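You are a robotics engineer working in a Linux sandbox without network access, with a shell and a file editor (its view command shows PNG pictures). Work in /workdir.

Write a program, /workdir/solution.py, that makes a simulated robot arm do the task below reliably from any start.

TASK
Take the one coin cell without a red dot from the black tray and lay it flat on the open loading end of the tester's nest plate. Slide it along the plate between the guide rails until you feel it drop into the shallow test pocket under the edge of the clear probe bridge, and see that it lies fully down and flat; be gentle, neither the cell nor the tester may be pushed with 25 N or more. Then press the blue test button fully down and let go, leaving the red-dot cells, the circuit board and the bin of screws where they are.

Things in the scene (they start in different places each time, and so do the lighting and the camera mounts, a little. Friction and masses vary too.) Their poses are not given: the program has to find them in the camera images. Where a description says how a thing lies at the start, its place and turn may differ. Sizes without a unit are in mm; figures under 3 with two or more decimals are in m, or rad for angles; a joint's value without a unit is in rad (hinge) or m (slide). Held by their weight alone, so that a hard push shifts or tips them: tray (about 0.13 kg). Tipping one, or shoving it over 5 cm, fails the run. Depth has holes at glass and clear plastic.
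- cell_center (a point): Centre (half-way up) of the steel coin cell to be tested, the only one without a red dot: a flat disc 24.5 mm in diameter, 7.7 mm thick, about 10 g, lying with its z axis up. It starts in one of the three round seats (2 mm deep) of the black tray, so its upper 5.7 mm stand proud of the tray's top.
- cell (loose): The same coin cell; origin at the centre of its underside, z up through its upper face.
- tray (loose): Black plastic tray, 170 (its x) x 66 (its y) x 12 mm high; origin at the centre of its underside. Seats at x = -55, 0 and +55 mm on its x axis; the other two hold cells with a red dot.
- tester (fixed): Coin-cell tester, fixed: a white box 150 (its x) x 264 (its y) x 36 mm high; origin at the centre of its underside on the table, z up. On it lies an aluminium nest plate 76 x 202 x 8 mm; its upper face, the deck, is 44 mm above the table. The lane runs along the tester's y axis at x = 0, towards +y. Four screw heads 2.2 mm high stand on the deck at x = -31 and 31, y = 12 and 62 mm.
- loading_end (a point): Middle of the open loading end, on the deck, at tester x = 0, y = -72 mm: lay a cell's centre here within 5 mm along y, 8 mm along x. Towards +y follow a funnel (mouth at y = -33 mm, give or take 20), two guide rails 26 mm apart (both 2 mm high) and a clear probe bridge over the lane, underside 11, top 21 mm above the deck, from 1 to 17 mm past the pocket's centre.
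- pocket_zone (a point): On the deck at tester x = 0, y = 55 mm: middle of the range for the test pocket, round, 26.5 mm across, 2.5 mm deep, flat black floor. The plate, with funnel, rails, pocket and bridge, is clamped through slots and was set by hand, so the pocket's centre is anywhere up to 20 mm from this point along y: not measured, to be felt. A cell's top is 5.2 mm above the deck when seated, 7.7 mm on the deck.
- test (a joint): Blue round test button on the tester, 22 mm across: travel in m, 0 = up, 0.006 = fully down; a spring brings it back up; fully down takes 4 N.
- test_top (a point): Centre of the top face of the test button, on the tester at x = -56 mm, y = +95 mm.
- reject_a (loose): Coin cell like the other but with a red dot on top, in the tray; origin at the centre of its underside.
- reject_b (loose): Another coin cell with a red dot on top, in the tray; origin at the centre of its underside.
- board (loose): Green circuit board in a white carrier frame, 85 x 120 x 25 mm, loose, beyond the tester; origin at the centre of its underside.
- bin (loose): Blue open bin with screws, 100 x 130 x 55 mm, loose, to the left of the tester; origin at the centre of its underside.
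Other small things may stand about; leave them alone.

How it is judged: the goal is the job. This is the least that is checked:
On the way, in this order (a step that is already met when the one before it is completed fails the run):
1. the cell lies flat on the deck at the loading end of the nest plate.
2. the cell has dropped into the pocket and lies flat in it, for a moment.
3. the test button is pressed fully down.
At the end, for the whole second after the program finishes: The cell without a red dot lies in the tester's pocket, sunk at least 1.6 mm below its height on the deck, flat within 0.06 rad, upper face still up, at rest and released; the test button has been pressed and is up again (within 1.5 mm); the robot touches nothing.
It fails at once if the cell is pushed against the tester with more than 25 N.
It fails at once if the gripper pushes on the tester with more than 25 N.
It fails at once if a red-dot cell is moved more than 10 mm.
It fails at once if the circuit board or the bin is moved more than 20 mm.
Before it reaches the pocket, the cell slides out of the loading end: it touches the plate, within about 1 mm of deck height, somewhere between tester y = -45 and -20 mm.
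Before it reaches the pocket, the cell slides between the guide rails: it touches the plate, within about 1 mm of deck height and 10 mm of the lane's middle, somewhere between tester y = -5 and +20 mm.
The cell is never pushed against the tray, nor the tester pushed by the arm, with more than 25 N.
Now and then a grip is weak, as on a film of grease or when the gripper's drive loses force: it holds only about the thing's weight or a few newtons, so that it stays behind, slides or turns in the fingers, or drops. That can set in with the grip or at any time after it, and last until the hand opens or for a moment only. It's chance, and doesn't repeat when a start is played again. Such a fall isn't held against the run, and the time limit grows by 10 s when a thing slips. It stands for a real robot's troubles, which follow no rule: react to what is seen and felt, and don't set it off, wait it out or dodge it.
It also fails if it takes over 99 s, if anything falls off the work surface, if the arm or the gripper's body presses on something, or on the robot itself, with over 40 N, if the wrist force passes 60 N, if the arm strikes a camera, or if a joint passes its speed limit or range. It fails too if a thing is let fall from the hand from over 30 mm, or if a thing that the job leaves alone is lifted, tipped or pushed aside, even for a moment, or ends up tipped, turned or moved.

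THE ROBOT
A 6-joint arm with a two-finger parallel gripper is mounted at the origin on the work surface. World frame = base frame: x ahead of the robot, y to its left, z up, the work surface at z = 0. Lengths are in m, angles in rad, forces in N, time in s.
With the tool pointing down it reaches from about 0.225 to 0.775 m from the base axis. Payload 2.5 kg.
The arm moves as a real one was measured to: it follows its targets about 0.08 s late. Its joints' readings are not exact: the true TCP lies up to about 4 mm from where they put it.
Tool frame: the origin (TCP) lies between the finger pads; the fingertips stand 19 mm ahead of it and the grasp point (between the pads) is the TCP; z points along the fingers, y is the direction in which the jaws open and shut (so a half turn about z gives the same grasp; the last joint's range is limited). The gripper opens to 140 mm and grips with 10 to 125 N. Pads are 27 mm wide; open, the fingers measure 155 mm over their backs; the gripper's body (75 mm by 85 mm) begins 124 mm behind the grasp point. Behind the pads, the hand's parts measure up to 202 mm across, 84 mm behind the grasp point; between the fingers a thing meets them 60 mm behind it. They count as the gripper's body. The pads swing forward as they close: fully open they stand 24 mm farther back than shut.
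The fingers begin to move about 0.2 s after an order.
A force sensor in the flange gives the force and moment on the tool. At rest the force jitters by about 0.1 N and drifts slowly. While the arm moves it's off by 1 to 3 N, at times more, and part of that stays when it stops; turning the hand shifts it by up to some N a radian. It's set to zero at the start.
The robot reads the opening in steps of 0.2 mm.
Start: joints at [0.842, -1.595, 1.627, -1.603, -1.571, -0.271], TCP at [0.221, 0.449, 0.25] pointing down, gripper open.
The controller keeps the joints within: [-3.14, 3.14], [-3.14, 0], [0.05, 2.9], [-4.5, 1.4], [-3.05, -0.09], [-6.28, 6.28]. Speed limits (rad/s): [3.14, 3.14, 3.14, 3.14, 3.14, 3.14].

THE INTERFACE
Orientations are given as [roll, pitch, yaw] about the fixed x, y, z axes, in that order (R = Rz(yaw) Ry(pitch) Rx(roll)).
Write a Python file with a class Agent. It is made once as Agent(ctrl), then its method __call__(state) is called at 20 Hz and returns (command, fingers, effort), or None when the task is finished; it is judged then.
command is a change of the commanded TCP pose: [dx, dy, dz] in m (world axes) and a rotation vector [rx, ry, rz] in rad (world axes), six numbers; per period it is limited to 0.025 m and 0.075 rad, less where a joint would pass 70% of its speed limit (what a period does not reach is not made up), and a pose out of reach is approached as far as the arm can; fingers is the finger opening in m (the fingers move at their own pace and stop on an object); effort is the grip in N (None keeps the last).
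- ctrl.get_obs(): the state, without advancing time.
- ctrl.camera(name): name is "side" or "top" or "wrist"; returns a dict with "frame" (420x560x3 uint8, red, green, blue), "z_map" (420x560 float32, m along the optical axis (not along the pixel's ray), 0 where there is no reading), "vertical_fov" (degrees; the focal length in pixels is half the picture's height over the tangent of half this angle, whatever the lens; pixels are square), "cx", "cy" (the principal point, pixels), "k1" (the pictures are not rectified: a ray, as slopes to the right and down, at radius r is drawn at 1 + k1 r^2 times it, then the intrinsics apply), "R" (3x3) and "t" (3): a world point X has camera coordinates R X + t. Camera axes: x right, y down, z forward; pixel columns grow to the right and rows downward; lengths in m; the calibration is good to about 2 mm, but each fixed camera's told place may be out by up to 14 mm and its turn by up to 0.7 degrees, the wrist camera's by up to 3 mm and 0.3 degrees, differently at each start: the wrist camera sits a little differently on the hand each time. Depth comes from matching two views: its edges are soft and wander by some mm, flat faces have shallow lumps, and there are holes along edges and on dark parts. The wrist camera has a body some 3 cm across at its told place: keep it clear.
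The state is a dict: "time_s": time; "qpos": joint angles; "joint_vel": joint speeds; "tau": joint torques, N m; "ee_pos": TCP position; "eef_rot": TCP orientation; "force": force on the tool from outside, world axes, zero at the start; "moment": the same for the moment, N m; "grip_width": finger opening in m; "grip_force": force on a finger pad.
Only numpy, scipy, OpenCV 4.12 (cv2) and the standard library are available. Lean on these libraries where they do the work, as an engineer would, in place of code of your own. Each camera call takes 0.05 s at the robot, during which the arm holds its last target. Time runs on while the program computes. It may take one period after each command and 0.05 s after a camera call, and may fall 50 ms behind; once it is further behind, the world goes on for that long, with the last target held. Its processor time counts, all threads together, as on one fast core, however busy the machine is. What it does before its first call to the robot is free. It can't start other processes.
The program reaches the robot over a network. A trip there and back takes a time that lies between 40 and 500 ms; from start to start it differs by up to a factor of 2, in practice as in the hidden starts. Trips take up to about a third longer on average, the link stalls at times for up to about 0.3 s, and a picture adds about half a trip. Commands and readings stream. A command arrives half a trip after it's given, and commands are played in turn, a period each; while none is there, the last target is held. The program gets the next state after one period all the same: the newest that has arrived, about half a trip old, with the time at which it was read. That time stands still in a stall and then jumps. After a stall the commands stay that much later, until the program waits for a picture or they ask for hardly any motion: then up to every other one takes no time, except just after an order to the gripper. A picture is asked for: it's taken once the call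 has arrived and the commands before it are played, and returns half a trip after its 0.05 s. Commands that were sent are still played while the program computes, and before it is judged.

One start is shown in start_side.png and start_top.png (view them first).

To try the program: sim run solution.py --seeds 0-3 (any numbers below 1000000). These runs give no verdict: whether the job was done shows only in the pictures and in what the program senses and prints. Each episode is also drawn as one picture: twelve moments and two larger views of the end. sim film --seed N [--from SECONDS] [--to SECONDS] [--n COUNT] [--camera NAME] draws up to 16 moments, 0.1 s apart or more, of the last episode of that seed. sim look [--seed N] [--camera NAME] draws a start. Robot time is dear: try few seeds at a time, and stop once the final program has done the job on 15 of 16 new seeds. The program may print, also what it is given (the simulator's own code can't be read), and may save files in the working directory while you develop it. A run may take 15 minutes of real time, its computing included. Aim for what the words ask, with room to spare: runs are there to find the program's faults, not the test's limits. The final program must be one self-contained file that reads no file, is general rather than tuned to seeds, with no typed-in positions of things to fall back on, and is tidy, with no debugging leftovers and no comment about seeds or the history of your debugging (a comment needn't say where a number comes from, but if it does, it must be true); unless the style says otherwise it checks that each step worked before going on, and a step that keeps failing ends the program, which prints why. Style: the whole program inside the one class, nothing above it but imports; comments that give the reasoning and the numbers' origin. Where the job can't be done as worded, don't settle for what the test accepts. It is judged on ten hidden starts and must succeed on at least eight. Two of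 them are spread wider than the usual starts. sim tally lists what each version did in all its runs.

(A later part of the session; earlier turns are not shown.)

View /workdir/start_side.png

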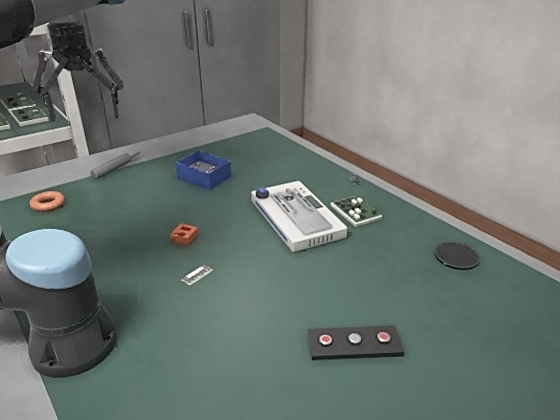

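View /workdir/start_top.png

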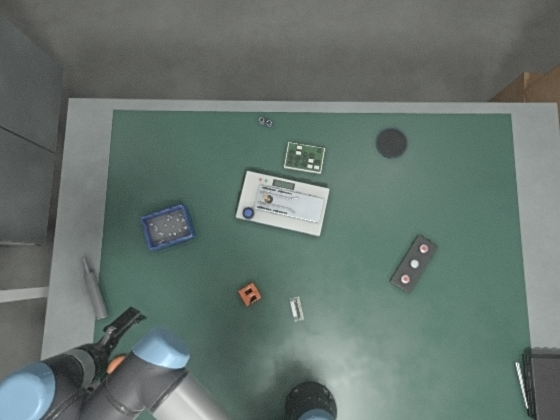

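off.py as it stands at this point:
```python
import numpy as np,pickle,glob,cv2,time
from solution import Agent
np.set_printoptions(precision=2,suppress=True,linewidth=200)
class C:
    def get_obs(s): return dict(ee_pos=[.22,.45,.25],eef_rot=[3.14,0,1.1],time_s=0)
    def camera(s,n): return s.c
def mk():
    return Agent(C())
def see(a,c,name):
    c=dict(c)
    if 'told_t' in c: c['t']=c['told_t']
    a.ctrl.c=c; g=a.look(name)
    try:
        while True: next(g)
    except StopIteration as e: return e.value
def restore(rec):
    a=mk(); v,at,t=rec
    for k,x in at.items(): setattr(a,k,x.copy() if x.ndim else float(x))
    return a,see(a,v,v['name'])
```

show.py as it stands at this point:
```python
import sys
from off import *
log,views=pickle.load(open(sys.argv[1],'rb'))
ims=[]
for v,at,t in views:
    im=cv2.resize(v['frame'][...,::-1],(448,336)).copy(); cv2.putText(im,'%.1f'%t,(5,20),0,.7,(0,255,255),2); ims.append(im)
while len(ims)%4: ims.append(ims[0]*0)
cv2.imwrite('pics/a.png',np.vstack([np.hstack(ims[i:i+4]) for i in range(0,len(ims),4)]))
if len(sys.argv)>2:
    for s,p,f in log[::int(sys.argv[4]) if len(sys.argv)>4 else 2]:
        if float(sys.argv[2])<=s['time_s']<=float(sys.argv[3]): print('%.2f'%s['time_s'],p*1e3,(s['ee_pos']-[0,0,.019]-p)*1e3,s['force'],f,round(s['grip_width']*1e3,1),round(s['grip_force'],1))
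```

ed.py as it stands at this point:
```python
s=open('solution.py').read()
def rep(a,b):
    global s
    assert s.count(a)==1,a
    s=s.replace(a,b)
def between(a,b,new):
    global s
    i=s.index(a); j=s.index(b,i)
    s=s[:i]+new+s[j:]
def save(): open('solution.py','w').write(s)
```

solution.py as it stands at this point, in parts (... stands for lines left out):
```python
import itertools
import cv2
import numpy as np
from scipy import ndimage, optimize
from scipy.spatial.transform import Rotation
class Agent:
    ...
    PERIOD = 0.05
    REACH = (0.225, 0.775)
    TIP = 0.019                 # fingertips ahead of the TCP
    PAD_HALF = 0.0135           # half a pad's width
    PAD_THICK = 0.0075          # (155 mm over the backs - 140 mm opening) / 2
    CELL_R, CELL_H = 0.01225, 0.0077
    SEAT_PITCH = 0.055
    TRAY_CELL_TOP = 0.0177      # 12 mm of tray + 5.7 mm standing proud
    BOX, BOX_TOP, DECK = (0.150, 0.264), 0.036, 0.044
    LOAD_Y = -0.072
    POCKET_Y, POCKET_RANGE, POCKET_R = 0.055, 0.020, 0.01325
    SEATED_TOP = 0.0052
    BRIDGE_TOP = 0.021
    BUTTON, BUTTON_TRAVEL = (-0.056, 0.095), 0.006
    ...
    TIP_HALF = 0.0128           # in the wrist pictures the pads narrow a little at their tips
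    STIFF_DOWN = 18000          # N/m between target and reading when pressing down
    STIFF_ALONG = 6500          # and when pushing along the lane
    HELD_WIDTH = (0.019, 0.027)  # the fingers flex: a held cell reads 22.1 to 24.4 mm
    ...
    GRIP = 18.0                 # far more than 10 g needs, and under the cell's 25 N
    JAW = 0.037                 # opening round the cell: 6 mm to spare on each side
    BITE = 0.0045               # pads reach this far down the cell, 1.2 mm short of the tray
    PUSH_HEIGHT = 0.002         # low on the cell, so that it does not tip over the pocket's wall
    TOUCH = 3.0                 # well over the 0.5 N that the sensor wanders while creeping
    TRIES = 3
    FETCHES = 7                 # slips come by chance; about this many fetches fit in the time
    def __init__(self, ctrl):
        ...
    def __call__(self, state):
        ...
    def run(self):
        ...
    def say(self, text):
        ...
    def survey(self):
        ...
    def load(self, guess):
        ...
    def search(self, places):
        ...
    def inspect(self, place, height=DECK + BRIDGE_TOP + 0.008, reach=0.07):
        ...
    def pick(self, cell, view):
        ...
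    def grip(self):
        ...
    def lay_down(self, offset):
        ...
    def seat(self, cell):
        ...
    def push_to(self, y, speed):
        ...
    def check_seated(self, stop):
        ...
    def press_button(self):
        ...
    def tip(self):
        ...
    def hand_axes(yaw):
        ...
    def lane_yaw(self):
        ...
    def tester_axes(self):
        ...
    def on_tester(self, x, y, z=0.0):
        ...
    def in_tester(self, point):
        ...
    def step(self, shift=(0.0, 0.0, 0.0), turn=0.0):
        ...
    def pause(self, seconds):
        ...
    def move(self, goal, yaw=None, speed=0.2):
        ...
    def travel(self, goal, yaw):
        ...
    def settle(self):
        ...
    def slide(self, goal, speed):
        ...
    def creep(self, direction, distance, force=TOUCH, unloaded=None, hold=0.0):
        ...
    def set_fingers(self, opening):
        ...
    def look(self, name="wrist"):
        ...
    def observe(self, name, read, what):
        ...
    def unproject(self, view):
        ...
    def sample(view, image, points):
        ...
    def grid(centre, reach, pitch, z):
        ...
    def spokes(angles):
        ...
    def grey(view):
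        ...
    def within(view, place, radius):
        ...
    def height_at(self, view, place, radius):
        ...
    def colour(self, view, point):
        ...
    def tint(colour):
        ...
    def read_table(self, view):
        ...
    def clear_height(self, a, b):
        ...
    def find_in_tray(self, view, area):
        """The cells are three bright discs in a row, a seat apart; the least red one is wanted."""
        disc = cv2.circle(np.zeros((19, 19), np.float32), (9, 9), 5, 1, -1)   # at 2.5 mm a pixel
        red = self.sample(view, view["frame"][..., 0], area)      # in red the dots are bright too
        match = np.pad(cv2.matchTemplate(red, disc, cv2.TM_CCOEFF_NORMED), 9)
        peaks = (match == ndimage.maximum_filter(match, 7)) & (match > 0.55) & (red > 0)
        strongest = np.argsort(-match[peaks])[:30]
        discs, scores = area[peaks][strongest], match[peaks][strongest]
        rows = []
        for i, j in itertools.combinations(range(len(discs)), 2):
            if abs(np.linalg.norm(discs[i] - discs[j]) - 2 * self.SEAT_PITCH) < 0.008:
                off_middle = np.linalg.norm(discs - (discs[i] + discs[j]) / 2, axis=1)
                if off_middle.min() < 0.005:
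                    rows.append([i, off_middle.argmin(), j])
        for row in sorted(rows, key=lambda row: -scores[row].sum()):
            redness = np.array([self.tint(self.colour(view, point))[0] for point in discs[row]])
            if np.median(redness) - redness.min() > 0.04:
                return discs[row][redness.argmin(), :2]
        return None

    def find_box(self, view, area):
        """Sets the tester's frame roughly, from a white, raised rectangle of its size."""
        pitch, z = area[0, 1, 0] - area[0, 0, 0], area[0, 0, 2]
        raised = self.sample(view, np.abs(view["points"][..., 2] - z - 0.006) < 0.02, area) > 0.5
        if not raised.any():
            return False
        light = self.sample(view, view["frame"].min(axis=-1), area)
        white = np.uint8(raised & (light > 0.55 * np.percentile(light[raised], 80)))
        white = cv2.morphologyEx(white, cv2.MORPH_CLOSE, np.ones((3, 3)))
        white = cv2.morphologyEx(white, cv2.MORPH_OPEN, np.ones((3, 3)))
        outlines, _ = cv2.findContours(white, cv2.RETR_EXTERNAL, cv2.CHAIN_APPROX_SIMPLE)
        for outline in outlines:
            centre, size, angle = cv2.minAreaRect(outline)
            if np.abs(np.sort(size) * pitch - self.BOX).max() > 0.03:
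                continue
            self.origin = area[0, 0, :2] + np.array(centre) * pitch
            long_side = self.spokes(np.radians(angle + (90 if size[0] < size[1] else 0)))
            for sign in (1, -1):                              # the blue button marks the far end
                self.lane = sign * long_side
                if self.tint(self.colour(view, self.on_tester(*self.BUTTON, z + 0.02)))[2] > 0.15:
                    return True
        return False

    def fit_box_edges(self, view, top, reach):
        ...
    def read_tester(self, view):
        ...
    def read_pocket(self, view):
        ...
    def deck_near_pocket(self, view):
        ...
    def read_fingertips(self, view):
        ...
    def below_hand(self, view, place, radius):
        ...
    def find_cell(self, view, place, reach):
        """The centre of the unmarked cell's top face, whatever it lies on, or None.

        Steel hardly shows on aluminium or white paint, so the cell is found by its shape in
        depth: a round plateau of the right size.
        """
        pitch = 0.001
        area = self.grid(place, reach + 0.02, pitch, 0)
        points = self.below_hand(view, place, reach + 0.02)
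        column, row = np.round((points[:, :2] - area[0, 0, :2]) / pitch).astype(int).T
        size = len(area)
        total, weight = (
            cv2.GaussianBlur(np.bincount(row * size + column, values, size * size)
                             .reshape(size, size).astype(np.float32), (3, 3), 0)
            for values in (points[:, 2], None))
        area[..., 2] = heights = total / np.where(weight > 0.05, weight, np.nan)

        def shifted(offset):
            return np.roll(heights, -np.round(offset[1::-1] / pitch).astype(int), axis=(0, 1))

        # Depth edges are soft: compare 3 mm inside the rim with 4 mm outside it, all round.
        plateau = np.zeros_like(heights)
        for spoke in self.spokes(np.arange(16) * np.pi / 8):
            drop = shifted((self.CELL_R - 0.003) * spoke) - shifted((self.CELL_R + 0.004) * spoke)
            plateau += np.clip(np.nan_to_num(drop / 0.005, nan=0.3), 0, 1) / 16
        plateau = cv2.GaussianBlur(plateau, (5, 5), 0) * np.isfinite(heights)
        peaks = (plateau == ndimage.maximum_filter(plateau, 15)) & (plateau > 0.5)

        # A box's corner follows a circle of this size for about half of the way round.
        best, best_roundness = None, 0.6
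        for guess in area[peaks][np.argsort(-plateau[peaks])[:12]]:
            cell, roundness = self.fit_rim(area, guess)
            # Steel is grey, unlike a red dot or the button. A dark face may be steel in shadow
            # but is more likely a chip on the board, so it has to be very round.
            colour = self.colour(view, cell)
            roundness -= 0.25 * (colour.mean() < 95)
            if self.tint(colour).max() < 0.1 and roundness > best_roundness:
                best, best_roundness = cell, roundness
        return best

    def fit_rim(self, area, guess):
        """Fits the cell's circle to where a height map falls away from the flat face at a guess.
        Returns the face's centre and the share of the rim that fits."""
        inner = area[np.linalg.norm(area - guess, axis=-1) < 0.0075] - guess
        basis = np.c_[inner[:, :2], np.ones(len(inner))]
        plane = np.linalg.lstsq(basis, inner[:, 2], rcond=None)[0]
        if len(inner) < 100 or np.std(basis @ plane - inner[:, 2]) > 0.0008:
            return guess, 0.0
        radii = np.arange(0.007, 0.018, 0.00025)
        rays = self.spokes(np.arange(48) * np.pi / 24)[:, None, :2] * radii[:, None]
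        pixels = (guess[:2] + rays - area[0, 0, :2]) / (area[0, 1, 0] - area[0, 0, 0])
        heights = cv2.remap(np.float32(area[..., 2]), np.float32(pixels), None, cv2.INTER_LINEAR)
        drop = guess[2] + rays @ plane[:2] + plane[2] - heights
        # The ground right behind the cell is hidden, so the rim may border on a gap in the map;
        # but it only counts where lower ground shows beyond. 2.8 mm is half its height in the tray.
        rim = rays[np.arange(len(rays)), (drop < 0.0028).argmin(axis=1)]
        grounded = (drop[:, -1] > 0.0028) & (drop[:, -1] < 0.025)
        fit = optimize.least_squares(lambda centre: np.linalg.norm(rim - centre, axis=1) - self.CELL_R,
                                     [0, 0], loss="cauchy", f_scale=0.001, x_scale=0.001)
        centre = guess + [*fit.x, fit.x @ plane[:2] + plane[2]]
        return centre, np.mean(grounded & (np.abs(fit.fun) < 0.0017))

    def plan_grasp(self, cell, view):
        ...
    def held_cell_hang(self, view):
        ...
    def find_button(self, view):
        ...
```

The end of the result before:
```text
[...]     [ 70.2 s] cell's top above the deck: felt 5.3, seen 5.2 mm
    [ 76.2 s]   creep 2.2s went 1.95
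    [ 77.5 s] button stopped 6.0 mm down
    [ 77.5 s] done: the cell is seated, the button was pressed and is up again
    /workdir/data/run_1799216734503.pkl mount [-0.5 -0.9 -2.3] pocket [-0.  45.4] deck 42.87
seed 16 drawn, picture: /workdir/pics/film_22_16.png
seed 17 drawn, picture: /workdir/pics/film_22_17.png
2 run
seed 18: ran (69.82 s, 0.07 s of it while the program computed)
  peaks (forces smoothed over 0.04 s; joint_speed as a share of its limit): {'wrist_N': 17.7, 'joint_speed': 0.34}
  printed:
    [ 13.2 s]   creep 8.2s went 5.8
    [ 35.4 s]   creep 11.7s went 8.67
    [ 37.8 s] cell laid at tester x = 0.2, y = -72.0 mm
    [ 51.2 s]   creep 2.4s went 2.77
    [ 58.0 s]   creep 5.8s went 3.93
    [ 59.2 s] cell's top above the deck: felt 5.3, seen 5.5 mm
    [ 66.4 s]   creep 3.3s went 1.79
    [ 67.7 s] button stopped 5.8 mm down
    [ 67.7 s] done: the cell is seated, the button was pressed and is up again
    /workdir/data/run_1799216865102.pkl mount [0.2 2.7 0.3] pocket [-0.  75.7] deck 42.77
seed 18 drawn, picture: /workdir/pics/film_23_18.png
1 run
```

```bash
cd /workdir; cat > an9.py <<'E'
from off import *
import sys
o=Agent.fit_rim; L=[]
def fr(s,a,g):
    r=o(s,a,g); L.append(r); return r
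Agent.fit_rim=fr
ims=[];held=[]
for f in sorted(glob.glob('data/run*'))[int(sys.argv[1]):]:
    log,views=pickle.load(open(f,'rb'))
    a,v=restore(views[3]); L.clear(); a.find_cell(v,a.target[:2]+.04*a.lane[:2],.13)
    print(f[-10:-4],[(round(float(r),2),round(float(a.tint(a.colour(v,c)).max()),2)) for c,r in L if r>.6],end=' ')
    ims.append(v['frame'][60:280:,130:490,::-1])
    a,v=restore(views[-6]); print('hang',a.held_cell_hang(v))
while len(ims)%5: ims.append(ims[0]*0)
cv2.imwrite('pics/a.png',np.vstack([np.hstack(ims[i:i+5]) for i in range(0,len(ims),5)]))
E
python3 an9.py 0; python3 -c "
from off import *
log,views=pickle.load(open('data/run_1799216865102.pkl','rb'))
a,v=restore(views[4])
x,y,z=((v['points'][a.within(v,a.target,.025)]-a.target)@a.hand_axes(a.yaw)).T*1e3
m=(abs(y)<5)&(z>-15)&(z<8)
for k in range(-24,24,2):
    q=m&(x>k)&(x<k+2)
    if q.any(): print(k,q.sum(),np.percentile(z[q],[0,50,100]))
"
```

View /workdir/pics/a.png

```text
681534 [(1.0, 0.42), (0.85, 0.41), (0.88, -0.0)] hang 0.0034004753
715092 [(1.0, -0.0), (1.0, 0.34), (0.75, 0.35)] hang 0.0037096574
905162 [(0.98, 0.42), (0.98, 0.0), (0.77, 0.43)] hang 0.0031008963
907245 [(1.0, 0.51), (1.0, 0.02), (1.0, 0.48)] hang 0.003298295
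907380 [(1.0, 0.01), (1.0, 0.41), (0.85, 0.41), (0.6, 0.02)] hang 0.0028060048
921302 [(1.0, 0.41), (1.0, 0.02), (0.94, 0.43)] hang 0.0036246
459613 [(1.0, 0.01), (0.92, 0.47), (0.98, 0.51)] hang 0.0026201333
459749 [(1.0, 0.02), (1.0, 0.49), (0.81, 0.49)] hang 0.003057809
460975 [(1.0, 0.39), (0.9, 0.39), (1.0, -0.0)] hang 0.0032556052
481192 [(1.0, 0.4), (1.0, -0.0)] hang 0.0028316097
560954 [(0.88, 0.0), (0.83, 0.53), (0.75, 0.17)] hang 0.0031558638
561188 [(1.0, 0.56), (1.0, 0.0), (0.96, 0.58)] hang 0.0027964162
724450 [(1.0, 0.31), (1.0, -0.0), (0.94, 0.34)] hang None
734503 [(1.0, 0.01), (1.0, 0.47), (0.96, 0.39)] hang None
865102 [(1.0, 0.44), (1.0, 0.0), (0.9, 0.45)] hang 0.0027932322
-16 15 [2.41 3.68 6.39]
-14 15 [-0.51 -0.09  2.26]
-12 27 [-4.03 -3.24 -1.49]
-10 55 [-5.07 -4.83 -3.65]
-8 57 [-5.2  -5.06 -4.9 ]
-6 76 [-5.3  -5.04 -4.84]
-4 63 [-5.14 -5.01 -4.88]
-2 70 [-5.41 -5.06 -4.8 ]
0 70 [-5.24 -5.12 -4.86]
2 63 [-5.4  -5.17 -4.92]
4 80 [-5.49 -5.28 -5.09]
6 63 [-5.41 -5.18 -4.94]
8 98 [-5.24 -4.9   7.57]
10 97 [-4.74 -3.67  2.48]
```

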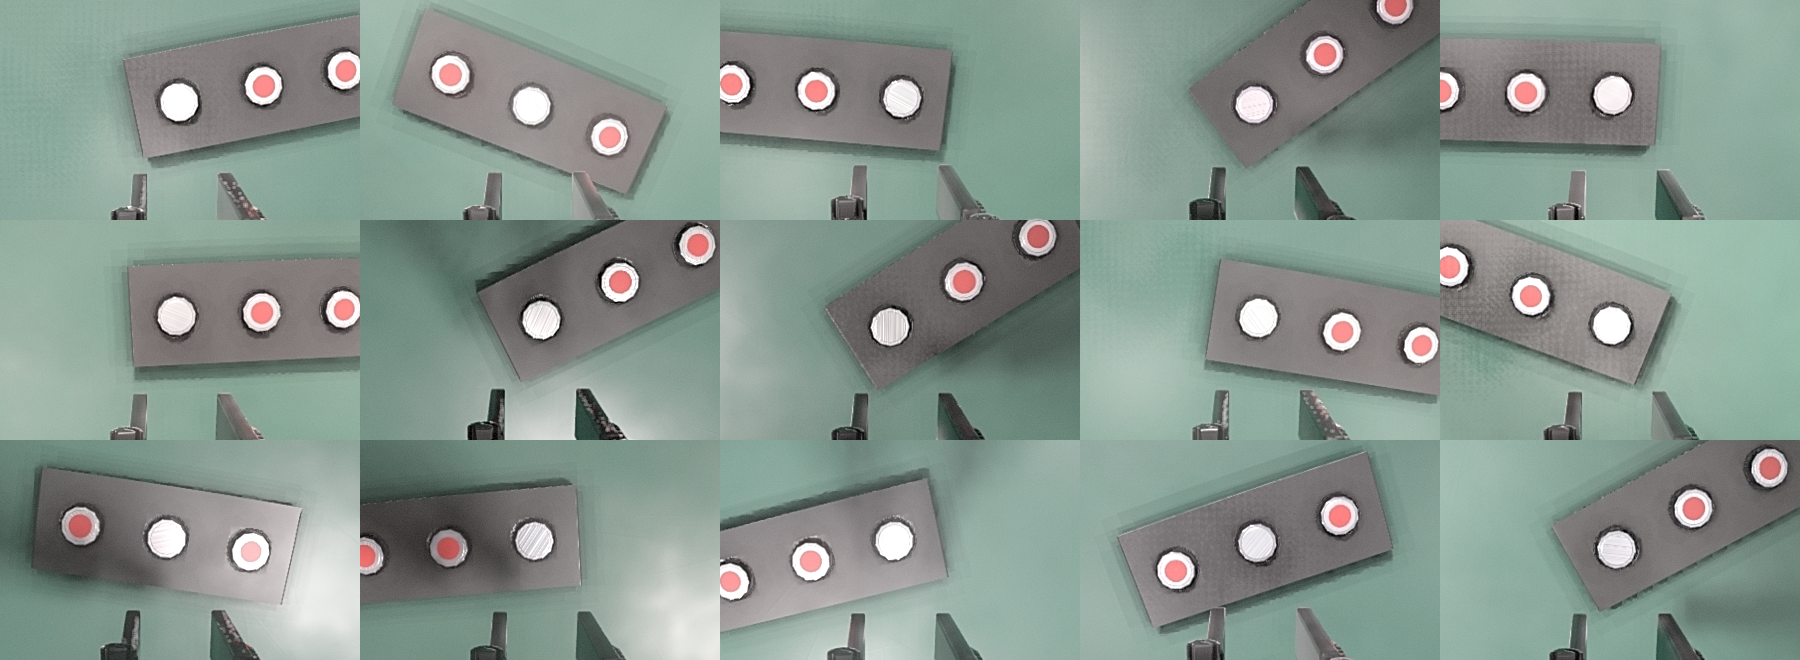

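```bash
cd /workdir; python3 show.py data/run_1799216865102.pkl 19 37 16; echo; python3 show.py data/run_1799216734503.pkl 30 41.5 12
python3 - <<'E'
from ed import *
between("        # A box's corner follows","    def fit_rim(",'''        cells = []
        for guess in area[peaks][np.argsort(-plateau[peaks])[:12]]:
            cell, roundness = self.fit_rim(area, guess)
            colour = self.colour(view, cell)
            tint = self.tint(colour).max()
            # A box's corner follows the circle about half of the way round. A dark face may be
            # steel in shadow but is more likely a chip on the board, so it has to be rounder.
            # Steel's tint measures 0.02 at most; a red dot's 0.3 to 0.6, but less under glare,
            # which is why the greyest cell and the one nearest to the place are preferred.
            if roundness > (0.6 if colour.mean() > 95 else 0.85) and tint < 0.08:
                distance = np.linalg.norm(cell[:2] - place)
                cells.append((roundness - 5 * tint - 0.3 * distance / reach, cell))
        return max(cells, key=lambda scored: scored[0], default=(0, None))[1]

''')
between("        for row in sorted(rows","    def find_box(",'''        if not rows:
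            return None
        row = max(rows, key=lambda row: scores[row].sum())
        return min(discs[row], key=lambda point: self.tint(self.colour(view, point))[0])[:2]

''')
save()
E
cat solution.py; awk 'length>102' solution.py
```

```text
19.26 [ 448.6  -184.34   12.16] [-0.    0.   -0.01] [ 0.27 -0.58  0.2 ] 0.0 37.0 0.0
20.05 [ 448.6  -184.34   12.16] [ 0.08 -0.07  0.12] [-0.02 -0.53  2.62] 0.0 22.1 19.3
20.86 [ 448.6  -184.34   24.16] [ -0.11   0.08 -10.34] [-0.09 -0.75 -0.62] 0.0 22.1 19.2
21.66 [ 448.6  -184.34   60.77] [ -0.01   0.01 -36.62] [ 0.13 -0.93 -0.43] 0.0 23.2 8.1
22.47 [437.57 -31.87  62.49] [  11.13 -152.44    0.04] [ 0.21 -1.3   0.21] 0.0 23.2 8.1
23.27 [434.64   8.62  60.86] [  1.29 -16.07   1.73] [-0.47  0.14 -0.8 ] 0.0 23.2 8.1
24.36 [434.64   8.62  51.56] [ 0.07 -0.02  8.5 ] [-0.41 -1.34  0.73] 0.0 23.2 8.1
25.17 [434.64   8.62  50.93] [-0.    0.    0.62] [ 0.45 -1.5  -0.16] 0.0 23.2 8.1
25.96 [434.64   8.62  50.31] [-0.01  0.    0.62] [ 0.01 -1.2   0.19] 0.0 23.2 8.1
26.77 [434.64   8.62  49.66] [-0.   -0.    0.61] [-0.06 -1.24  0.16] 0.0 23.2 8.1
27.57 [434.64   8.62  48.91] [-0.   -0.    0.61] [-0.03 -1.2  -0.19] 0.0 23.2 8.1
28.35 [434.64   8.62  48.16] [-0.    0.    0.61] [-0.18 -0.93  0.24] 0.0 23.2 8.1
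29.13 [434.64   8.62  47.39] [-0.01  0.    0.61] [-0.22 -1.09  0.01] 0.0 23.2 8.1
29.96 [434.64   8.62  46.63] [-0.02  0.01  0.61] [ 0.04 -1.24 -0.1 ] 0.0 23.2 8.1
30.77 [434.64   8.62  45.96] [-0.01  0.    0.61] [ 0.08 -0.95 -0.18] 0.0 23.2 8.1
31.55 [434.64   8.62  45.35] [ 0.02 -0.    0.61] [-0.14 -1.79  0.62] 0.0 23.2 8.1
32.36 [434.64   8.62  44.69] [ 0.03 -0.01  0.61] [-0.39 -1.39  0.95] 0.0 23.2 8.1
33.16 [434.64   8.62  44.02] [ 0.03 -0.01  0.61] [-0.34 -0.96  1.07] 0.0 23.5 8.1
33.94 [434.64   8.62  43.36] [ 0.04 -0.01  0.61] [-0.64 -0.84  1.35] 0.0 23.5 8.1
34.74 [434.64   8.62  42.74] [ 0.04 -0.01  0.61] [-0.88 -1.01  1.49] 0.0 23.5 8.1
35.57 [434.64   8.62  42.89] [ 0.18 -0.06 -0.05] [-0.7  -1.64  4.41] 0.037 23.7 8.2
36.36 [434.64   8.62  46.66] [-0.    0.   -3.77] [-0.33 -1.5   0.76] 0.037 37.0 0.0

30.56 [ 550.63 -113.76   11.08] [-0.   0.  -8.7] [-0.32 -0.27  1.18] 0.0 22.1 19.4
31.14 [ 550.63 -113.76   14.39] [ 0.06 -0.03  0.05] [-0.17 -0.43 -0.39] 0.0 22.1 19.4
31.73 [ 550.63 -113.76   61.67] [ -0.26   0.11 -37.48] [-1.18 -0.95 -0.77] 0.0 22.1 19.4
32.36 [525.11   7.32  61.67] [  22.64 -107.56   -0.08] [-0.48 -1.81 -0.  ] 0.0 22.1 19.4
32.93 [510.27  77.79  61.16] [  4.1  -18.79   0.62] [-0.52  0.99  0.63] 0.0 22.1 19.4
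33.98 [510.27  77.79  52.02] [-0.01  0.    9.07] [-0.33 -0.44  0.7 ] 0.0 22.1 19.4
34.59 [510.27  77.79  51.6 ] [-0.02  0.    0.17] [-1.28 -0.11  0.24] 0.0 22.1 19.4
35.19 [510.27  77.79  50.62] [-0.01  0.    0.56] [-1.16  0.06  0.54] 0.0 22.1 19.4
35.78 [510.27  77.79  49.68] [-0.01  0.    0.61] [-1.36 -0.1   0.67] 0.0 22.1 19.4
36.38 [510.27  77.79  48.67] [-0.01  0.    0.61] [-1.71  0.15  0.55] 0.0 22.1 19.4
36.98 [510.27  77.79  47.68] [-0.01  0.01  0.61] [-1.9   0.17  0.31] 0.0 22.1 19.4
37.58 [510.27  77.79  46.77] [-0.01  0.    0.61] [-1.23  0.05  0.68] 0.0 22.1 19.4
38.17 [510.27  77.79  45.82] [-0.01  0.    0.58] [-1.19  0.35  0.8 ] 0.0 22.1 19.4
38.77 [510.27  77.79  45.04] [ 0.09 -0.    0.61] [-1.69  0.55  3.05] 0.0 22.1 20.2
39.38 [510.27  77.79  44.31] [ 0.1  -0.01  0.61] [-1.12  0.45  2.95] 0.0 22.1 21.1
39.97 [510.27  77.79  43.65] [ 0.12 -0.01  0.61] [-1.1   0.7   3.05] 0.0 22.1 21.8
40.58 [510.27  77.79  43.75] [ 0.11 -0.   -0.27] [-1.01  0.13  3.39] 0.037 22.1 22.6
41.17 [510.27  77.79  54.22] [ -0.01  -0.   -10.47] [-0.82  0.23  0.76] 0.037 37.0 0.0
import itertools

import cv2
import numpy as np
from scipy import ndimage, optimize
from scipy.spatial.transform import Rotation


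class Agent:
    """Loads the unmarked coin cell into the tester's pocket and presses the test button.

    The top camera says roughly where things are and the wrist camera exactly. Pads that hold
    the cell reach 13.5 mm past its centre and would strike the bridge, so the cell is released
    on the loading end and pushed from behind with the fingers shut.

    The job is one generator that yields a command per period. Positions are those of the
    fingertips, in the frame that the joint readings give; the wrist camera is tied to that
    frame by looking at the fingertips and by touching the deck. Units: m, rad, N, s.
    """

    # From the task's description.
    PERIOD = 0.05
    REACH = (0.225, 0.775)
    TIP = 0.019                 # fingertips ahead of the TCP
    PAD_HALF = 0.0135           # half a pad's width
    PAD_THICK = 0.0075          # (155 mm over the backs - 140 mm opening) / 2
    CELL_R, CELL_H = 0.01225, 0.0077
    SEAT_PITCH = 0.055
    TRAY_CELL_TOP = 0.0177      # 12 mm of tray + 5.7 mm standing proud
    BOX, BOX_TOP, DECK = (0.150, 0.264), 0.036, 0.044
    LOAD_Y = -0.072
    POCKET_Y, POCKET_RANGE, POCKET_R = 0.055, 0.020, 0.01325
    SEATED_TOP = 0.0052
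    BRIDGE_TOP = 0.021
    BUTTON, BUTTON_TRAVEL = (-0.056, 0.095), 0.006

    # Measured on this robot.
    TIP_HALF = 0.0128           # in the wrist pictures the pads narrow a little at their tips
    STIFF_DOWN = 18000          # N/m between target and reading when pressing down
    STIFF_ALONG = 6500          # and when pushing along the lane
    HELD_WIDTH = (0.019, 0.027)  # the fingers flex: a held cell reads 22.1 to 24.4 mm

    # Chosen.
    GRIP = 18.0                 # far more than 10 g needs, and under the cell's 25 N
    JAW = 0.037                 # opening round the cell: 6 mm to spare on each side
    BITE = 0.0045               # pads reach this far down the cell, 1.2 mm short of the tray
    PUSH_HEIGHT = 0.002         # low on the cell, so that it does not tip over the pocket's wall
    TOUCH = 3.0                 # well over the 0.5 N that the sensor wanders while creeping
    TRIES = 3
    FETCHES = 7                 # slips come by chance; about this many fetches fit in the time

    def __init__(self, ctrl):
        cv2.setNumThreads(1)
        self.ctrl = ctrl
        self.state = ctrl.get_obs()
        self.target = self.tip()            # the sum of all commands given so far
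        self.yaw = float(self.state["eef_rot"][2])
        self.fingers = 0.14
        self.rays = {}                      # per camera: each pixel's ray
        self.mount = np.zeros(3)            # correction to the wrist camera's t
        self.holding, self.lost_at = False, None
        self.job = self.run()

    def __call__(self, state):
        self.state = state
        if self.holding and state["grip_width"] < self.HELD_WIDTH[0]:
            self.holding, self.lost_at = False, self.tip()[:2]
        command = next(self.job, None)
        return None if command is None else (command, self.fingers, self.GRIP)

    # ------------------------------------------------------------------ the job

    def run(self):
        try:
            cell_guess = yield from self.survey()
            cell = yield from self.load(cell_guess)
            yield from self.seat(cell)
            yield from self.press_button()
            self.say("done: the cell is seated, the button was pressed and is up again")
        except RuntimeError as why:
            self.say(f"giving up: {why}")
            yield from self.move(self.target + [0, 0, 0.02])

    def say(self, text):
        print(f"[{self.state['time_s']:5.1f} s] {text}")

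    def survey(self):
        """Finds the tester, calibrates the wrist camera, and returns roughly where the cell is."""
        cell = yield from self.observe("top", self.read_table, "the tester and the unmarked cell")
        rough_origin = self.origin

        # From 0.18 m up the whole tester fits between the open fingers. Tool x points down the
        # lane, which puts the camera ahead of the fingers and the jaws across the lane.
        yield from self.move(self.on_tester(0, 0, 0.18), self.lane_yaw())
        overview = yield from self.observe("wrist", self.read_tester, "the tester from above")

        # Seeing the shut fingertips fixes the camera's error across its line of sight ...
        self.fingers = 0.0
        spot = self.on_tester(0, self.LOAD_Y + 0.005, self.deck)
        yield from self.move(spot + [0, 0, 0.02], self.lane_yaw())
        yield from self.set_fingers(0.0)
        view = yield from self.observe("wrist", self.read_fingertips, "the fingertips")
        seen = self.height_at(view, self.on_tester(0, self.LOAD_Y + 0.035), 0.008)

        # ... and touching the deck fixes the error along it: 3 mm of mount, 2 mm of calibration.
        yield from self.move([*spot[:2], seen + 0.0055])
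        touch = yield from self.creep([0, 0, -1], 0.012)
        if touch is None:
            raise RuntimeError("the deck was not felt where it was seen")
        sight = view["R"] @ touch + view["t"]
        self.mount -= sight * (touch[2] - seen) / (view["R"].T @ sight)[2]
        if self.read_tester(self.unproject(overview)) is None:
            raise RuntimeError("the tester's picture makes no sense after calibration")
        self.deck = touch[2]

        # The top camera is out by much the same elsewhere as at the tester.
        self.obstacles[:, :2] += self.origin - rough_origin
        return cell + self.origin - rough_origin

    def load(self, guess):
        """Lays the cell on the loading end, fetching it again from wherever it slips to."""
        end = self.on_tester(0, self.LOAD_Y)[:2]
        cell, view = yield from self.search([guess])
        for _ in range(self.FETCHES):
            offset = yield from self.pick(cell, view)
            if self.holding and (yield from self.lay_down(offset)):
                places = [end]
            else:
                self.say("the cell is not in the fingers: looking for it")
                places = [self.lost_at, (cell[:2] + end) / 2, self.origin]
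            cell, view = yield from self.search(places)
            x, y = self.in_tester(cell)
            flat = abs(cell[2] - self.deck - self.CELL_H) < 0.0015
            if flat and abs(x) < 0.005 and abs(y - self.LOAD_Y) < 0.0035:     # 8 and 5 mm are allowed
                self.say(f"cell laid at tester x = {x * 1e3:.1f}, y = {y * 1e3:.1f} mm")
                return cell
        raise RuntimeError("the cell could not be laid on the loading end")

    def search(self, places):
        """Looks closely at the likeliest place, then from high up at each place in turn."""
        self.fingers = self.JAW
        cell, view = yield from self.inspect(places[0])
        for place in places:
            if cell is None:
                glimpse, _ = yield from self.inspect(place, 0.17, 0.2)
                if glimpse is not None:
                    cell, view = yield from self.inspect(glimpse[:2])
        if cell is None:
            raise RuntimeError("no unmarked cell is to be seen lying flat")
        return cell, view

    def inspect(self, place, height=DECK + BRIDGE_TOP + 0.008, reach=0.07):
        """Looks for the cell from 40 mm behind a place, so that the fingers hide nothing."""
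        stand = place - 0.04 * self.lane[:2]
        radius = np.linalg.norm(stand)
        stand *= np.clip(radius, self.REACH[0] + 0.02, self.REACH[1] - 0.02) / radius
        yield from self.travel([*stand, max(height, self.clear_height(stand, place))], self.lane_yaw())
        view = yield from self.look()
        return self.find_cell(view, place, reach), view

    def pick(self, cell, view):
        """Grips the cell and lifts it clear. Returns how far along tool x it sits in the pads."""
        yaw, offset, height = self.plan_grasp(cell, view)
        xy = cell[:2] - offset * self.hand_axes(yaw)[:2, 0]
        self.lost_at = cell[:2]
        yield from self.travel([*xy, self.target[2]], yaw)
        yield from self.move([*xy, cell[2] + 0.003])
        if (yield from self.slide([*xy, height], 0.008)):
            yield from self.grip()
        yield from self.move(self.target + [0, 0, 0.012])
        yield from self.settle()
        return offset

    def grip(self):
        """Closes on the cell; lets go and tries again if the width or the pad force is wrong."""
        for _ in range(self.TRIES):
            yield from self.set_fingers(0.0)
            width, force = self.state["grip_width"], self.state["grip_force"]
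            self.holding = self.HELD_WIDTH[0] < width < self.HELD_WIDTH[1] and force > self.GRIP / 2
            if self.holding:
                return
            self.say(f"poor grip ({width * 1e3:.1f} mm, {force:.1f} N): letting go")
            yield from self.set_fingers(self.JAW)

    def lay_down(self, offset):
        """Sets the held cell on the loading end by feel. False if it was lost on the way."""
        spot = self.on_tester(self.pocket[0], self.LOAD_Y - offset, self.deck)
        hover = spot + [0, 0, 0.018]
        yield from self.travel(hover, self.lane_yaw())
        hang = self.held_cell_hang((yield from self.look())) if self.holding else None
        if self.holding and hang is not None:
            # Should the cell drop now, the fingers shut above it: so creep from over its top.
            start = max(hang + 0.002, self.CELL_H + 0.001)
            yield from self.move(spot + [0, 0, start])
            if (yield from self.creep([0, 0, -1], start + 0.002)) is None:
                raise RuntimeError("the deck was not felt under the cell")
        laid, self.holding = self.holding and hang is not None, False
        if laid:
            yield from self.set_fingers(self.JAW)
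        yield from self.move(hover)
        return laid

    def seat(self, cell):
        """Pushes the cell down the lane until the pocket catches it, and checks how it lies."""
        behind = self.CELL_R + self.PAD_HALF        # fingertips' middle to the pushed cell's centre
        x, y = self.in_tester(cell)
        start = self.on_tester(x, y - behind - 0.005, self.deck)
        self.fingers = 0.0
        yield from self.move(start + [0, 0, 0.014])
        yield from self.set_fingers(0.0)
        yield from self.move(start + [0, 0, self.PUSH_HEIGHT])

        # The shut fingers are 15 mm thick and follow the cell between the rails. Halt with the
        # pocket still uncovered, to measure it and the deck again from close by.
        yield from self.push_to(self.pocket[1] - 0.036 - behind, 0.025)
        view = yield from self.observe("wrist", self.read_pocket, "the pocket")
        self.deck = self.deck_near_pocket(view)
        top = self.height_at(view, self.target + behind * self.lane, 0.006)
        if not abs(top - self.deck - self.CELL_H) < 0.002:
            raise RuntimeError("the cell did not come along the lane with the fingers")

        for _ in range(self.TRIES):
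            # Sliding 10 g takes next to no force, but once the cell has dropped the pocket's far
            # wall stops it dead, 1 mm past the centre. Give up well before the bridge is near.
            yield from self.push_to(self.pocket[1] - 0.003 - behind, 0.018)
            stop = yield from self.creep(self.lane, 0.009)
            if stop is None:
                raise RuntimeError("the cell was not felt to catch in the pocket")
            if (yield from self.check_seated(stop)):
                return
            start = self.on_tester(self.pocket[0], self.pocket[1] - 0.012 - behind, self.deck)
< truncated lines 273-538 >
...ea[..., 2] = self.TRAY_CELL_TOP
        return self.find_in_tray(view, area)

    def clear_height(self, a, b):
        """A fingertip height that clears by 15 mm everything within 35 mm of the line a-b."""
        points = self.obstacles
        along = np.clip((points[:, :2] - a) @ (b - a) / ((b - a) @ (b - a) + 1e-9), 0, 1)
        near = np.linalg.norm(points[:, :2] - a - along[:, None] * (b - a), axis=1) < 0.035
        return points[near, 2].max(initial=self.TRAY_CELL_TOP) + 0.015

    def find_in_tray(self, view, area):
        """The cells are three bright discs in a row, a seat apart; the least red one is wanted."""
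        disc = cv2.circle(np.zeros((19, 19), np.float32), (9, 9), 5, 1, -1)   # at 2.5 mm a pixel
        red = self.sample(view, view["frame"][..., 0], area)      # in red the dots are bright too
        match = np.pad(cv2.matchTemplate(red, disc, cv2.TM_CCOEFF_NORMED), 9)
        peaks = (match == ndimage.maximum_filter(match, 7)) & (match > 0.55) & (red > 0)
        strongest = np.argsort(-match[peaks])[:30]
        discs, scores = area[peaks][strongest], match[peaks][strongest]
        rows = []
        for i, j in itertools.combinations(range(len(discs)), 2):
            if abs(np.linalg.norm(discs[i] - discs[j]) - 2 * self.SEAT_PITCH) < 0.008:
                off_middle = np.linalg.norm(discs - (discs[i] + discs[j]) / 2, axis=1)
                if off_middle.min() < 0.005:
                    rows.append([i, off_middle.argmin(), j])
        if not rows:
            return None
        row = max(rows, key=lambda row: scores[row].sum())
        return min(discs[row], key=lambda point: self.tint(self.colour(view, point))[0])[:2]

    def find_box(self, view, area):
        """Sets the tester's frame roughly, from a white, raised rectangle of its size."""
        pitch, z = area[0, 1, 0] - area[0, 0, 0], area[0, 0, 2]
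        raised = self.sample(view, np.abs(view["points"][..., 2] - z - 0.006) < 0.02, area) > 0.5
        if not raised.any():
            return False
        light = self.sample(view, view["frame"].min(axis=-1), area)
        white = np.uint8(raised & (light > 0.55 * np.percentile(light[raised], 80)))
        white = cv2.morphologyEx(white, cv2.MORPH_CLOSE, np.ones((3, 3)))
        white = cv2.morphologyEx(white, cv2.MORPH_OPEN, np.ones((3, 3)))
        outlines, _ = cv2.findContours(white, cv2.RETR_EXTERNAL, cv2.CHAIN_APPROX_SIMPLE)
        for outline in outlines:
            centre, size, angle = cv2.minAreaRect(outline)
            if np.abs(np.sort(size) * pitch - self.BOX).max() > 0.03:
                continue
            self.origin = area[0, 0, :2] + np.array(centre) * pitch
            long_side = self.spokes(np.radians(angle + (90 if size[0] < size[1] else 0)))
            for sign in (1, -1):                              # the blue button marks the far end
                self.lane = sign * long_side
                if self.tint(self.colour(view, self.on_tester(*self.BUTTON, z + 0.02)))[2] > 0.15:
                    return True
        return False

    def fit_box_edges(self, view, top, reach):
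        """Refines the tester's frame on the edges of its white top. The fit is a robust one, as
        glare on the mat, a finger or the overhanging nest plate may spoil stretches of them."""
        half = np.array(self.BOX) / 2
        normals = np.repeat([[1, 0], [-1, 0], [0, 1], [0, -1]], 50, axis=0)
        bases = half * (normals + np.tile(np.linspace(-0.9, 0.9, 50), 4)[:, None] * normals[:, ::-1])
        steps = np.arange(-reach, reach, 0.00025)
        flat = self.origin + (bases[:, None] + steps[:, None] * normals[:, None]) @ self.tester_axes()
        light = self.sample(view, view["frame"].min(axis=-1), np.insert(flat, 2, top, axis=-1))
        fall = light[:, :-8] - light[:, 8:]                   # over 2 mm, about two pixels
        sharp = fall.max(axis=1) > 30
        if np.sort(sharp.reshape(4, -1).sum(axis=1))[1] < 12:   # three sides are enough
            return False
        found = steps[4 + fall.argmax(axis=1)]
        # Unknowns: shifts along x and y, a turn, and an inset (the edges are rounded).
        lever = bases[:, 0] * normals[:, 1] - bases[:, 1] * normals[:, 0]
        model = np.c_[normals, lever, np.ones(len(lever))]
        fit = optimize.least_squares(lambda p: (model @ p - found)[sharp], np.zeros(4),
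                                     loss="soft_l1", f_scale=0.0002)
        self.origin = self.on_tester(*fit.x[:2])[:2]
        self.lane = self.spokes(self.lane_yaw() + fit.x[2])
        return np.median(np.abs(fit.fun)) < 0.001

    def read_tester(self, view):
        """From the wrist camera high over the tester: its frame, the deck and the pocket."""
        heights = view["points"][self.within(view, self.origin, 0.1), 2]
        heights = heights[np.abs(heights - self.BOX_TOP) < 0.015]
        if len(heights) < 1000:
            return None
        # About half of what is seen there is the box's top and the rest is higher.
        top = np.percentile(heights, 25)
        self.deck = top + self.DECK - self.BOX_TOP
        if not self.find_box(view, self.grid(self.origin, 0.2, 0.002, top)):
            return None
        self.fit_box_edges(view, top, 0.012)
        return self.read_pocket(view) if self.fit_box_edges(view, top, 0.004) else None

    def read_pocket(self, view):
        """Finds the pocket's rear arc, dark within and bright without. This only tells where to
        slow down: the push itself ends by feel."""
        reach = self.POCKET_RANGE + 0.004
        places = np.array(list(itertools.product(
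            np.arange(-0.003, 0.0031, 0.0003), self.POCKET_Y + np.arange(-reach, reach, 0.0003))))
        centres = np.c_[self.origin + places @ self.tester_axes(), np.full(len(places), self.deck)]
        arc = self.spokes(self.lane_yaw() + np.pi + np.linspace(-1.4, 1.4, 30))
        inner, outer = (
            np.mean([self.sample(view, self.grey(view), centres[:, None] + (self.POCKET_R + d) * arc)
                     for d in side * np.array([0.0005, 0.0015, 0.003])], axis=0)
            for side in (-1, 1))
        contrast = ((outer - inner) / (outer + inner + 1)).mean(axis=1)
        if contrast.max() < 0.12:
            return None
        self.pocket = places[contrast.argmax()]
        return view

    def deck_near_pocket(self, view):
        """The deck's height in the lane just before the pocket."""
        return self.height_at(view, self.on_tester(self.pocket[0], self.pocket[1] - 0.018), 0.003)

    def read_fingertips(self, view):
        """Corrects the camera by sliding the shut fingers' outline onto their edges in the picture."""
        axes = self.hand_axes(self.yaw)
        across, back = np.linspace(-0.006, 0.006, 12), np.linspace(-0.025, -0.002, 12)
        edges = [([[self.TIP_HALF, y, 0] for y in across], [1, 0, 0])]
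        edges += [([[self.TIP_HALF, side * self.PAD_THICK, z] for z in back], [0, side, 0])
                  for side in (-1, 1)]
        # 3 mm, and 0.3 degrees over 0.24 m, put the fingertips up to 4.3 mm off.
        shifts = self.grid((0, 0), 0.006, 0.0002, 0).reshape(-1, 1, 3)
        contrast = []
        for points, outward in edges:
            inner, outer = (
                self.sample(view, self.grey(view),
                            self.target + (shifts + points + d * np.array(outward)) @ axes.T)
                for d in (-0.0007, 0.0007))
            contrast.append((outer - inner).mean(axis=1))     # dark fingers on bright aluminium
        best = np.sum(contrast, axis=0).argmax()
        front, left, right = np.array(contrast)[:, best]
        if min(front, max(left, right)) < 8:                  # a shadow may hide one side
            return None
        self.mount += view["R"] @ axes @ shifts[best, 0]
        return self.unproject(view)

    def below_hand(self, view, place, radius):
        """The points round a place, without the hand and the smeared depth along its outline."""
        hand = ndimage.maximum_filter(view["points"][..., 2] > self.target[2] - 0.003, 11)
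        return view["points"][~hand & self.within(view, place, radius)]

    def find_cell(self, view, place, reach):
        """The centre of the unmarked cell's top face, whatever it lies on, or None.

        Steel hardly shows on aluminium or white paint, so the cell is found by its shape in
        depth: a round plateau of the right size.
        """
        pitch = 0.001
        area = self.grid(place, reach + 0.02, pitch, 0)
        points = self.below_hand(view, place, reach + 0.02)
        column, row = np.round((points[:, :2] - area[0, 0, :2]) / pitch).astype(int).T
        size = len(area)
        total, weight = (
            cv2.GaussianBlur(np.bincount(row * size + column, values, size * size)
                             .reshape(size, size).astype(np.float32), (3, 3), 0)
            for values in (points[:, 2], None))
        area[..., 2] = heights = total / np.where(weight > 0.05, weight, np.nan)

        def shifted(offset):
            return np.roll(heights, -np.round(offset[1::-1] / pitch).astype(int), axis=(0, 1))

        # Depth edges are soft: compare 3 mm inside the rim with 4 mm outside it, all round.
        plateau = np.zeros_like(heights)
        for spoke in self.spokes(np.arange(16) * np.pi / 8):
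            drop = shifted((self.CELL_R - 0.003) * spoke) - shifted((self.CELL_R + 0.004) * spoke)
            plateau += np.clip(np.nan_to_num(drop / 0.005, nan=0.3), 0, 1) / 16
        plateau = cv2.GaussianBlur(plateau, (5, 5), 0) * np.isfinite(heights)
        peaks = (plateau == ndimage.maximum_filter(plateau, 15)) & (plateau > 0.5)

        cells = []
        for guess in area[peaks][np.argsort(-plateau[peaks])[:12]]:
            cell, roundness = self.fit_rim(area, guess)
            colour = self.colour(view, cell)
            tint = self.tint(colour).max()
            # A box's corner follows the circle about half of the way round. A dark face may be
            # steel in shadow but is more likely a chip on the board, so it has to be rounder.
            # Steel's tint measures 0.02 at most; a red dot's 0.3 to 0.6, but less under glare,
            # which is why the greyest cell and the one nearest to the place are preferred.
            if roundness > (0.6 if colour.mean() > 95 else 0.85) and tint < 0.08:
                distance = np.linalg.norm(cell[:2] - place)
                cells.append((roundness - 5 * tint - 0.3 * distance / reach, cell))
        return max(cells, key=lambda scored: scored[0], default=(0, None))[1]

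    def fit_rim(self, area, guess):
        """Fits the cell's circle to where a height map falls away from the flat face at a guess.
        Returns the face's centre and the share of the rim that fits."""
        inner = area[np.linalg.norm(area - guess, axis=-1) < 0.0075] - guess
        basis = np.c_[inner[:, :2], np.ones(len(inner))]
        plane = np.linalg.lstsq(basis, inner[:, 2], rcond=None)[0]
        if len(inner) < 100 or np.std(basis @ plane - inner[:, 2]) > 0.0008:
            return guess, 0.0
        radii = np.arange(0.007, 0.018, 0.00025)
        rays = self.spokes(np.arange(48) * np.pi / 24)[:, None, :2] * radii[:, None]
        pixels = (guess[:2] + rays - area[0, 0, :2]) / (area[0, 1, 0] - area[0, 0, 0])
        heights = cv2.remap(np.float32(area[..., 2]), np.float32(pixels), None, cv2.INTER_LINEAR)
        drop = guess[2] + rays @ plane[:2] + plane[2] - heights
        # The ground right behind the cell is hidden, so the rim may border on a gap in the map;
        # but it only counts where lower ground shows beyond. 2.8 mm is half its height in the tray.
        rim = rays[np.arange(len(rays)), (drop < 0.0028).argmin(axis=1)]
        grounded = (drop[:, -1] > 0.0028) & (drop[:, -1] < 0.025)
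        fit = optimize.least_squares(lambda centre: np.linalg.norm(rim - centre, axis=1) - self.CELL_R,
                                     [0, 0], loss="cauchy", f_scale=0.001, x_scale=0.001)
        centre = guess + [*fit.x, fit.x @ plane[:2] + plane[2]]
        return centre, np.mean(grounded & (np.abs(fit.fun) < 0.0017))

    def plan_grasp(self, cell, view):
        """The yaw, the cell's offset along the pads and the fingertip height that give a deep
        grip without touching what lies round the cell. In the tray the first try fits."""
        around = self.below_hand(view, cell, 0.045) - cell
        around = around[np.linalg.norm(around[:, :2], axis=1) > self.CELL_R + 0.004]
        grasps = []
        for offset, turn in itertools.product((0, 0.007, -0.007), (0, 30, -30, 60, -60, 90)):
            yaw = self.lane_yaw() + np.radians(turn)
            x, y, _ = (around @ self.hand_axes(yaw)).T
            under = (np.abs(x + offset) < self.PAD_HALF + 0.002) & (np.abs(y) > self.CELL_R - 0.002)
            under &= np.abs(y) < self.JAW / 2 + self.PAD_THICK + 0.002
            if under.sum() > 100:
                bite = min(self.BITE, -np.percentile(around[under, 2], 98) - 0.0007)
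                grasps.append((min(bite, 0.0038), yaw, offset, cell[2] - bite))
        best = max(grasps, key=lambda grasp: grasp[0], default=[0])
        if best[0] < 0.0015:
            raise RuntimeError("there is no room for the fingers round the cell")
        return best[1:]

    def held_cell_hang(self, view):
        """How far below the fingertips the held cell's lowest point is (it may have slid or
        turned in the pads), or None if no cell is seen there."""
        x, y, z = ((view["points"][self.within(view, self.target, 0.025)] - self.target)
                   @ self.hand_axes(self.yaw)).T
        face = (np.abs(y) < 0.005) & (z > -0.015) & (z < 0.008)
        if face.sum() < 100:
            return None
        face &= np.abs(x - np.median(x[face])) < 0.007
        along, down, _, middle = cv2.fitLine(
            np.float32(np.c_[x[face], z[face]]), cv2.DIST_L1, 0, 1e-5, 1e-3).ravel()
        return middle + self.CELL_H * abs(along) + self.CELL_R * abs(down)

    def find_button(self, view):
        """The centre of the blue button's top face, or None."""
        colour = view["frame"].astype(np.float32)
        blue = (colour[..., 2] > 1.3 * colour[..., 0] + 10)
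        points = view["points"][blue & self.within(view, self.on_tester(*self.BUTTON), 0.018)]
        if len(points) < 300:
            return None
        centre = points.mean(axis=0)
        return np.array([*centre[:2], self.height_at(view, centre, 0.006)])
        yield from self.travel([*stand, max(height, self.clear_height(stand, place))], self.lane_yaw())
        view["z_map"] = cv2.medianBlur(view["z_map"], 5)      # single pixels scatter by 0.7 mm or more
        """Corrects the camera by sliding the shut fingers' outline onto their edges in the picture."""
        fit = optimize.least_squares(lambda centre: np.linalg.norm(rim - centre, axis=1) - self.CELL_R,
```

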